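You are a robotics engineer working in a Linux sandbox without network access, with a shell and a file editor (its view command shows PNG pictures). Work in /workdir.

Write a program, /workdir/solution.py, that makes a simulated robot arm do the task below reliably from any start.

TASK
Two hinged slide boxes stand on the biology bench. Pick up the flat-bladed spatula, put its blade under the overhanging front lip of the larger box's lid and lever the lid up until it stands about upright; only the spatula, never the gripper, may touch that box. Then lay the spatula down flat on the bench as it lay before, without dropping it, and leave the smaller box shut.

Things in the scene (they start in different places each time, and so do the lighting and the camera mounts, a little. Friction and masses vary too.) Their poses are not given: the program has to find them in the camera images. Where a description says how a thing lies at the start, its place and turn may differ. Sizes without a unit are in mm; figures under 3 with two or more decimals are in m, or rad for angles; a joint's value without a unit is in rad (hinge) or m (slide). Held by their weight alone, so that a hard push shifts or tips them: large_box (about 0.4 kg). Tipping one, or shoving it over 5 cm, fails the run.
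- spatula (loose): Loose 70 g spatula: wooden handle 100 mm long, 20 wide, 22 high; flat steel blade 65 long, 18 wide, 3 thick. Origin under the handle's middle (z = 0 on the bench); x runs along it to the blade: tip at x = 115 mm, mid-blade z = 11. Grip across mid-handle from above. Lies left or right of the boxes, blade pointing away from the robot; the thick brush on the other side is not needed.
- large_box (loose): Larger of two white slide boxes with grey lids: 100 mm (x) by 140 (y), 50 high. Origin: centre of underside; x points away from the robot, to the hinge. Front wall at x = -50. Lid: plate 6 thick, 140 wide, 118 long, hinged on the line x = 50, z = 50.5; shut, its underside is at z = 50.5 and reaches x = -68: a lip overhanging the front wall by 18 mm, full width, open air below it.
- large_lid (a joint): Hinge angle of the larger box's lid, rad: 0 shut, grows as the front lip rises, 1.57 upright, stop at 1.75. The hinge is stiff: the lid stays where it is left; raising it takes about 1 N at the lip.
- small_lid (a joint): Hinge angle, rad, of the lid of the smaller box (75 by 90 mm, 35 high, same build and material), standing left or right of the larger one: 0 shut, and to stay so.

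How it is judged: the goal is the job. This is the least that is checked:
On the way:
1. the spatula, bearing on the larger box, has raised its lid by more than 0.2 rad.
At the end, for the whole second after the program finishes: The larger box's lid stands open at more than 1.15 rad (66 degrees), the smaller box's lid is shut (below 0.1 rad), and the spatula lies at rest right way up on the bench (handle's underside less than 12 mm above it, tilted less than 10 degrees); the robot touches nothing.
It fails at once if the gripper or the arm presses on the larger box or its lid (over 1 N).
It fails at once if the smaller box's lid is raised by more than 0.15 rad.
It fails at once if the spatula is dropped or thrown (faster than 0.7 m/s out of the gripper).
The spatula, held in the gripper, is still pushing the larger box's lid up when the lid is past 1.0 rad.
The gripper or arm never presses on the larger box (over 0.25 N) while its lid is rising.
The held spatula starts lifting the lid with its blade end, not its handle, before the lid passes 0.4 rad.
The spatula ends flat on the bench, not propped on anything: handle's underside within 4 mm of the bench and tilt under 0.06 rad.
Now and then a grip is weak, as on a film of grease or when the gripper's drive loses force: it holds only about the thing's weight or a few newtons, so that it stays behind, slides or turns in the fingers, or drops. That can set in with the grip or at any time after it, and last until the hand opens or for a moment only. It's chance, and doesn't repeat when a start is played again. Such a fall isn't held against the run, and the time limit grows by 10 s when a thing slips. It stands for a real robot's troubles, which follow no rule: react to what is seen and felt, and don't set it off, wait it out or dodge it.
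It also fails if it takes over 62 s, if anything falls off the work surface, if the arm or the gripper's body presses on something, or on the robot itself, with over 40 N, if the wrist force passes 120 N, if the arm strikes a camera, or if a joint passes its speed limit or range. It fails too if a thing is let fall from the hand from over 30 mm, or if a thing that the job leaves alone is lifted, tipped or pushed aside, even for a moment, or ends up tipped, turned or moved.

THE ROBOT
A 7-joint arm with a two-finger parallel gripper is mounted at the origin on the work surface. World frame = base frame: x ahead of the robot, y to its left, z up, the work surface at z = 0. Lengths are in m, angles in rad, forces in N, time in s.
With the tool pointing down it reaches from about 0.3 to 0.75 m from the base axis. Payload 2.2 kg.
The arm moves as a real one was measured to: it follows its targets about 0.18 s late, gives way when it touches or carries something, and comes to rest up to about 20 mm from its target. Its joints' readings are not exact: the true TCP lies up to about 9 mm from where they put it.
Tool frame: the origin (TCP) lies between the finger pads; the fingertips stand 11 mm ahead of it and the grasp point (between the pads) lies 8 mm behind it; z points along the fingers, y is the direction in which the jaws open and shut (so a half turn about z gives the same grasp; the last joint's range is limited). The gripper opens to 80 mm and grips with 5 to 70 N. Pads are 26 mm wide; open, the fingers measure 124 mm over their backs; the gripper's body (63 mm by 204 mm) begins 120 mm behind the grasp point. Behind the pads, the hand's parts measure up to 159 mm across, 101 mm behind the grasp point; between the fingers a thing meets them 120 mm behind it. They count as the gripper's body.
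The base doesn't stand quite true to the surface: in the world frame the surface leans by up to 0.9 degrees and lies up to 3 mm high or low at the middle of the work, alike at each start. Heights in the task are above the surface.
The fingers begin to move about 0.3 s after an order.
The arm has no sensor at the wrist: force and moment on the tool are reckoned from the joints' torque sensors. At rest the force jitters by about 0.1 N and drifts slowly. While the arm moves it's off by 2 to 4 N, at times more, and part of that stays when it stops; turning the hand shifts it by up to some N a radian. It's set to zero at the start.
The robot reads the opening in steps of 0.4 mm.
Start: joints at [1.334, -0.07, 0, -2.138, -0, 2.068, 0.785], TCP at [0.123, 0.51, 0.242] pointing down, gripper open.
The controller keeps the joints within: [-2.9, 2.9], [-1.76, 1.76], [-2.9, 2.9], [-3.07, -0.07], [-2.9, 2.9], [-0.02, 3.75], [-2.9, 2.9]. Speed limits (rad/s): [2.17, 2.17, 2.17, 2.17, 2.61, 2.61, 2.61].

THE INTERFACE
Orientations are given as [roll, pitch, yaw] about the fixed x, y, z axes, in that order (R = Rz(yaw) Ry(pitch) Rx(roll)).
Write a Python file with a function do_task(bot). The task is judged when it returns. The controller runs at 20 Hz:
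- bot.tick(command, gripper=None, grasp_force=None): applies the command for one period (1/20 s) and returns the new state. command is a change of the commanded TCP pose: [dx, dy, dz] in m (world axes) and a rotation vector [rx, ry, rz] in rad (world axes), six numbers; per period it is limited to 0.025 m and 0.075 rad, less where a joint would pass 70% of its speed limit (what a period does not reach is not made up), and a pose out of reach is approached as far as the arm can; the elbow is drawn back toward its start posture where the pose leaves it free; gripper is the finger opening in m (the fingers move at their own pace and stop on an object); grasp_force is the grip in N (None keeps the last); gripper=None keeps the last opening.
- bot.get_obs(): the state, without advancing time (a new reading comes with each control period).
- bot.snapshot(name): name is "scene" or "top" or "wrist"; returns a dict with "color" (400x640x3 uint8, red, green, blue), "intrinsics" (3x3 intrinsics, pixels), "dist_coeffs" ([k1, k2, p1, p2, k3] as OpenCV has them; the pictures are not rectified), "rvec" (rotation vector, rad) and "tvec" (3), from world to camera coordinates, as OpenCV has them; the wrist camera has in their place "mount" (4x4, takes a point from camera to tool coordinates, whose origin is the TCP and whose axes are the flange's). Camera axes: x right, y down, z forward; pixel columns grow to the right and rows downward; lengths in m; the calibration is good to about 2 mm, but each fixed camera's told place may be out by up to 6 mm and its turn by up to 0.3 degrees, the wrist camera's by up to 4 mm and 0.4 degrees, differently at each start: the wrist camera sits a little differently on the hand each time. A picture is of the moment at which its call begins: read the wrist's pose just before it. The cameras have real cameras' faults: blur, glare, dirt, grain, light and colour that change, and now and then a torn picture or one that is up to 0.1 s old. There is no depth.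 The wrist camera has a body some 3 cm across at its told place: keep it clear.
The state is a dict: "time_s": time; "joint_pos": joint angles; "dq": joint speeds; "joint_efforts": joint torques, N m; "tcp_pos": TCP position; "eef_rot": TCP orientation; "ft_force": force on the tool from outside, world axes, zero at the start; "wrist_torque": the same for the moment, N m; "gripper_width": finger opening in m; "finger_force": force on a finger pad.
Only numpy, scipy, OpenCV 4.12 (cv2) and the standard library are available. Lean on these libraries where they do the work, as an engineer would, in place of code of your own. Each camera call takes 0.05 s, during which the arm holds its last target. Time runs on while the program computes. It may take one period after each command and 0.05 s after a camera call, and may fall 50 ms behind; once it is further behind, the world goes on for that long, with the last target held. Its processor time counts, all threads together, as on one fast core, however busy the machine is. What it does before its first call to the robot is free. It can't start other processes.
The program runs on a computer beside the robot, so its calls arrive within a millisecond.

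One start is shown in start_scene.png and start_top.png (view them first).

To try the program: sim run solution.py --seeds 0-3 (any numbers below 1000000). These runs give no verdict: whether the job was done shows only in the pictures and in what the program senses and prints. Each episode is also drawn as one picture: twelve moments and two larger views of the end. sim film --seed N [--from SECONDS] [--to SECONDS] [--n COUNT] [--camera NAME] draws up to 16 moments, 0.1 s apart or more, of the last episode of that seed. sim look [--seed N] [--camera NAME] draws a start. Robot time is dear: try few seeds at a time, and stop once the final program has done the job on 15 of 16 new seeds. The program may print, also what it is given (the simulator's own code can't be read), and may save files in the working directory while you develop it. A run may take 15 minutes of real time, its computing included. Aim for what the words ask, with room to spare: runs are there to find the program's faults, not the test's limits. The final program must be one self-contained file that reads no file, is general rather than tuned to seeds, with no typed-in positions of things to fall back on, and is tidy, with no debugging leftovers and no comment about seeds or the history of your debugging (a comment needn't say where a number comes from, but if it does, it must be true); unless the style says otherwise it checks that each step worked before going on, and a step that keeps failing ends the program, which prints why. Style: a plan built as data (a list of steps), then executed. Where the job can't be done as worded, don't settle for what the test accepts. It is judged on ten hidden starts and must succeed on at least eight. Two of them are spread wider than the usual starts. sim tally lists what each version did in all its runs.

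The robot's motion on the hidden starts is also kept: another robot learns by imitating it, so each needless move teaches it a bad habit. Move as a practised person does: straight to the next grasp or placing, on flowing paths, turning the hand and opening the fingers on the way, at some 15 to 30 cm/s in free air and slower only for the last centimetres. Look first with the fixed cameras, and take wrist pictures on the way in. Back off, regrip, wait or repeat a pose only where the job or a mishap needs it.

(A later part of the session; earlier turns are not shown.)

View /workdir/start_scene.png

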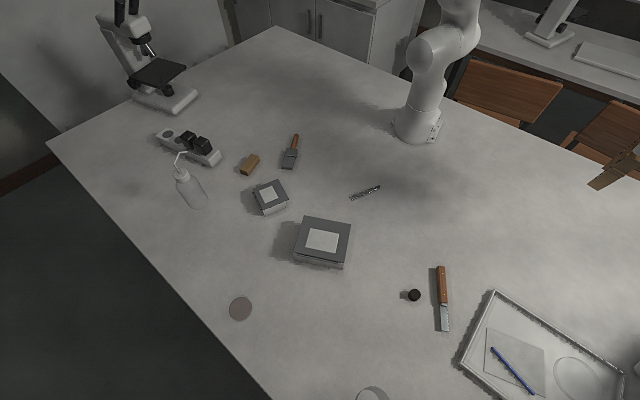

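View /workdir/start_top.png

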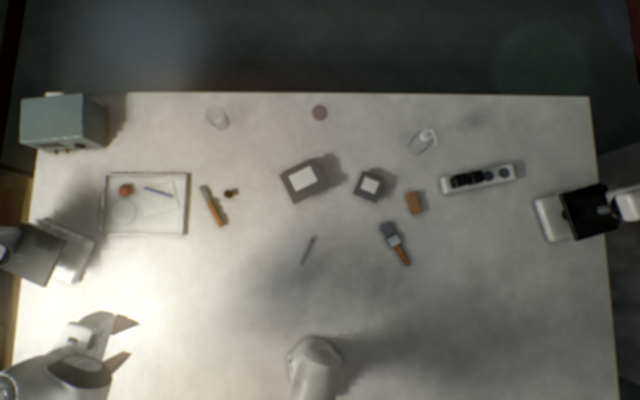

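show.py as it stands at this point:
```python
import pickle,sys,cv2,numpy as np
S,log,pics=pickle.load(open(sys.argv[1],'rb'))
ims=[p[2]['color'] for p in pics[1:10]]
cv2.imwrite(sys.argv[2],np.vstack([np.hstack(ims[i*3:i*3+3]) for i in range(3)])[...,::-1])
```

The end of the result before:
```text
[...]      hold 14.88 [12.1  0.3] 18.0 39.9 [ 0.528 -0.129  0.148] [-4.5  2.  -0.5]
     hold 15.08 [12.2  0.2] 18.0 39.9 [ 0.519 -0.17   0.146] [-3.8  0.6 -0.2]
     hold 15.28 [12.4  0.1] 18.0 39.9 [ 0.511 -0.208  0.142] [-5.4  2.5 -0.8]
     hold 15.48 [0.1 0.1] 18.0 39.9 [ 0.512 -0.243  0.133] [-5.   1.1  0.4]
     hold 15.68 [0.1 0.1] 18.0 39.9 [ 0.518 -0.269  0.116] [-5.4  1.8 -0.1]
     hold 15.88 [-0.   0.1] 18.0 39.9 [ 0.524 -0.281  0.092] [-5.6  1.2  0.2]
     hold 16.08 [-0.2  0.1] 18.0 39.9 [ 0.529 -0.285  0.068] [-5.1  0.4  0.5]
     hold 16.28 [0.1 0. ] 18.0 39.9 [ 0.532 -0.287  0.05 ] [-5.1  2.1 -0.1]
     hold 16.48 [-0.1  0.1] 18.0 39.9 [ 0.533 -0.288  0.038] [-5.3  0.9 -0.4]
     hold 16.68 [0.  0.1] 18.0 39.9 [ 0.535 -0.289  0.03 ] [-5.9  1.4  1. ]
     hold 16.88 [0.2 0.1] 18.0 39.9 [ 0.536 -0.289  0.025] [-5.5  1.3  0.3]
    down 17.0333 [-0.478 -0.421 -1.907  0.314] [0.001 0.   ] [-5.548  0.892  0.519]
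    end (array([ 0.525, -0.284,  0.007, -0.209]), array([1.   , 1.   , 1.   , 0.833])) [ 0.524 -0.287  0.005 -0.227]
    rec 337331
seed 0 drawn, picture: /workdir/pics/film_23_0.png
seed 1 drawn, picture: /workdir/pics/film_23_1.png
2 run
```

View /workdir/pics/film_23_0.png

```bash
cd /workdir; cat > show.py <<'E'
import pickle,sys,cv2,numpy as np
# show.py out key:cam:t[,t..] ...
ims=[]
for a in sys.argv[2:]:
    k,cam,ts=a.split(':'); log,pics=pickle.load(open(f'data/r{k}.pkl','rb'))
    for t in ts.split(','):
        n,o,p=min([q for q in pics if q[0]==cam],key=lambda q:abs(q[1]['time_s']-float(t)))
        im=p['color'].astype(float); im=np.ascontiguousarray(np.clip(im*max(1,140/np.median(im)),0,255).astype(np.uint8))
        cv2.putText(im,'%s %.2f'%(k,o['time_s']),(5,390),0,.6,(0,255,0),2); ims.append(im)
while len(ims)%3: ims.append(ims[0]*0)
cv2.imwrite(sys.argv[1],np.vstack([np.hstack(ims[i:i+3]) for i in range(0,len(ims),3)])[...,::-1])
E
python3 show.py pics/a.png 363701:wrist:8.6,11.3,12.3 363701:scene:14 363701:top:14,21 337331:wrist:6.1,10.8,13.5 337331:scene:14 337331:top:14,21
```

View /workdir/pics/a.png

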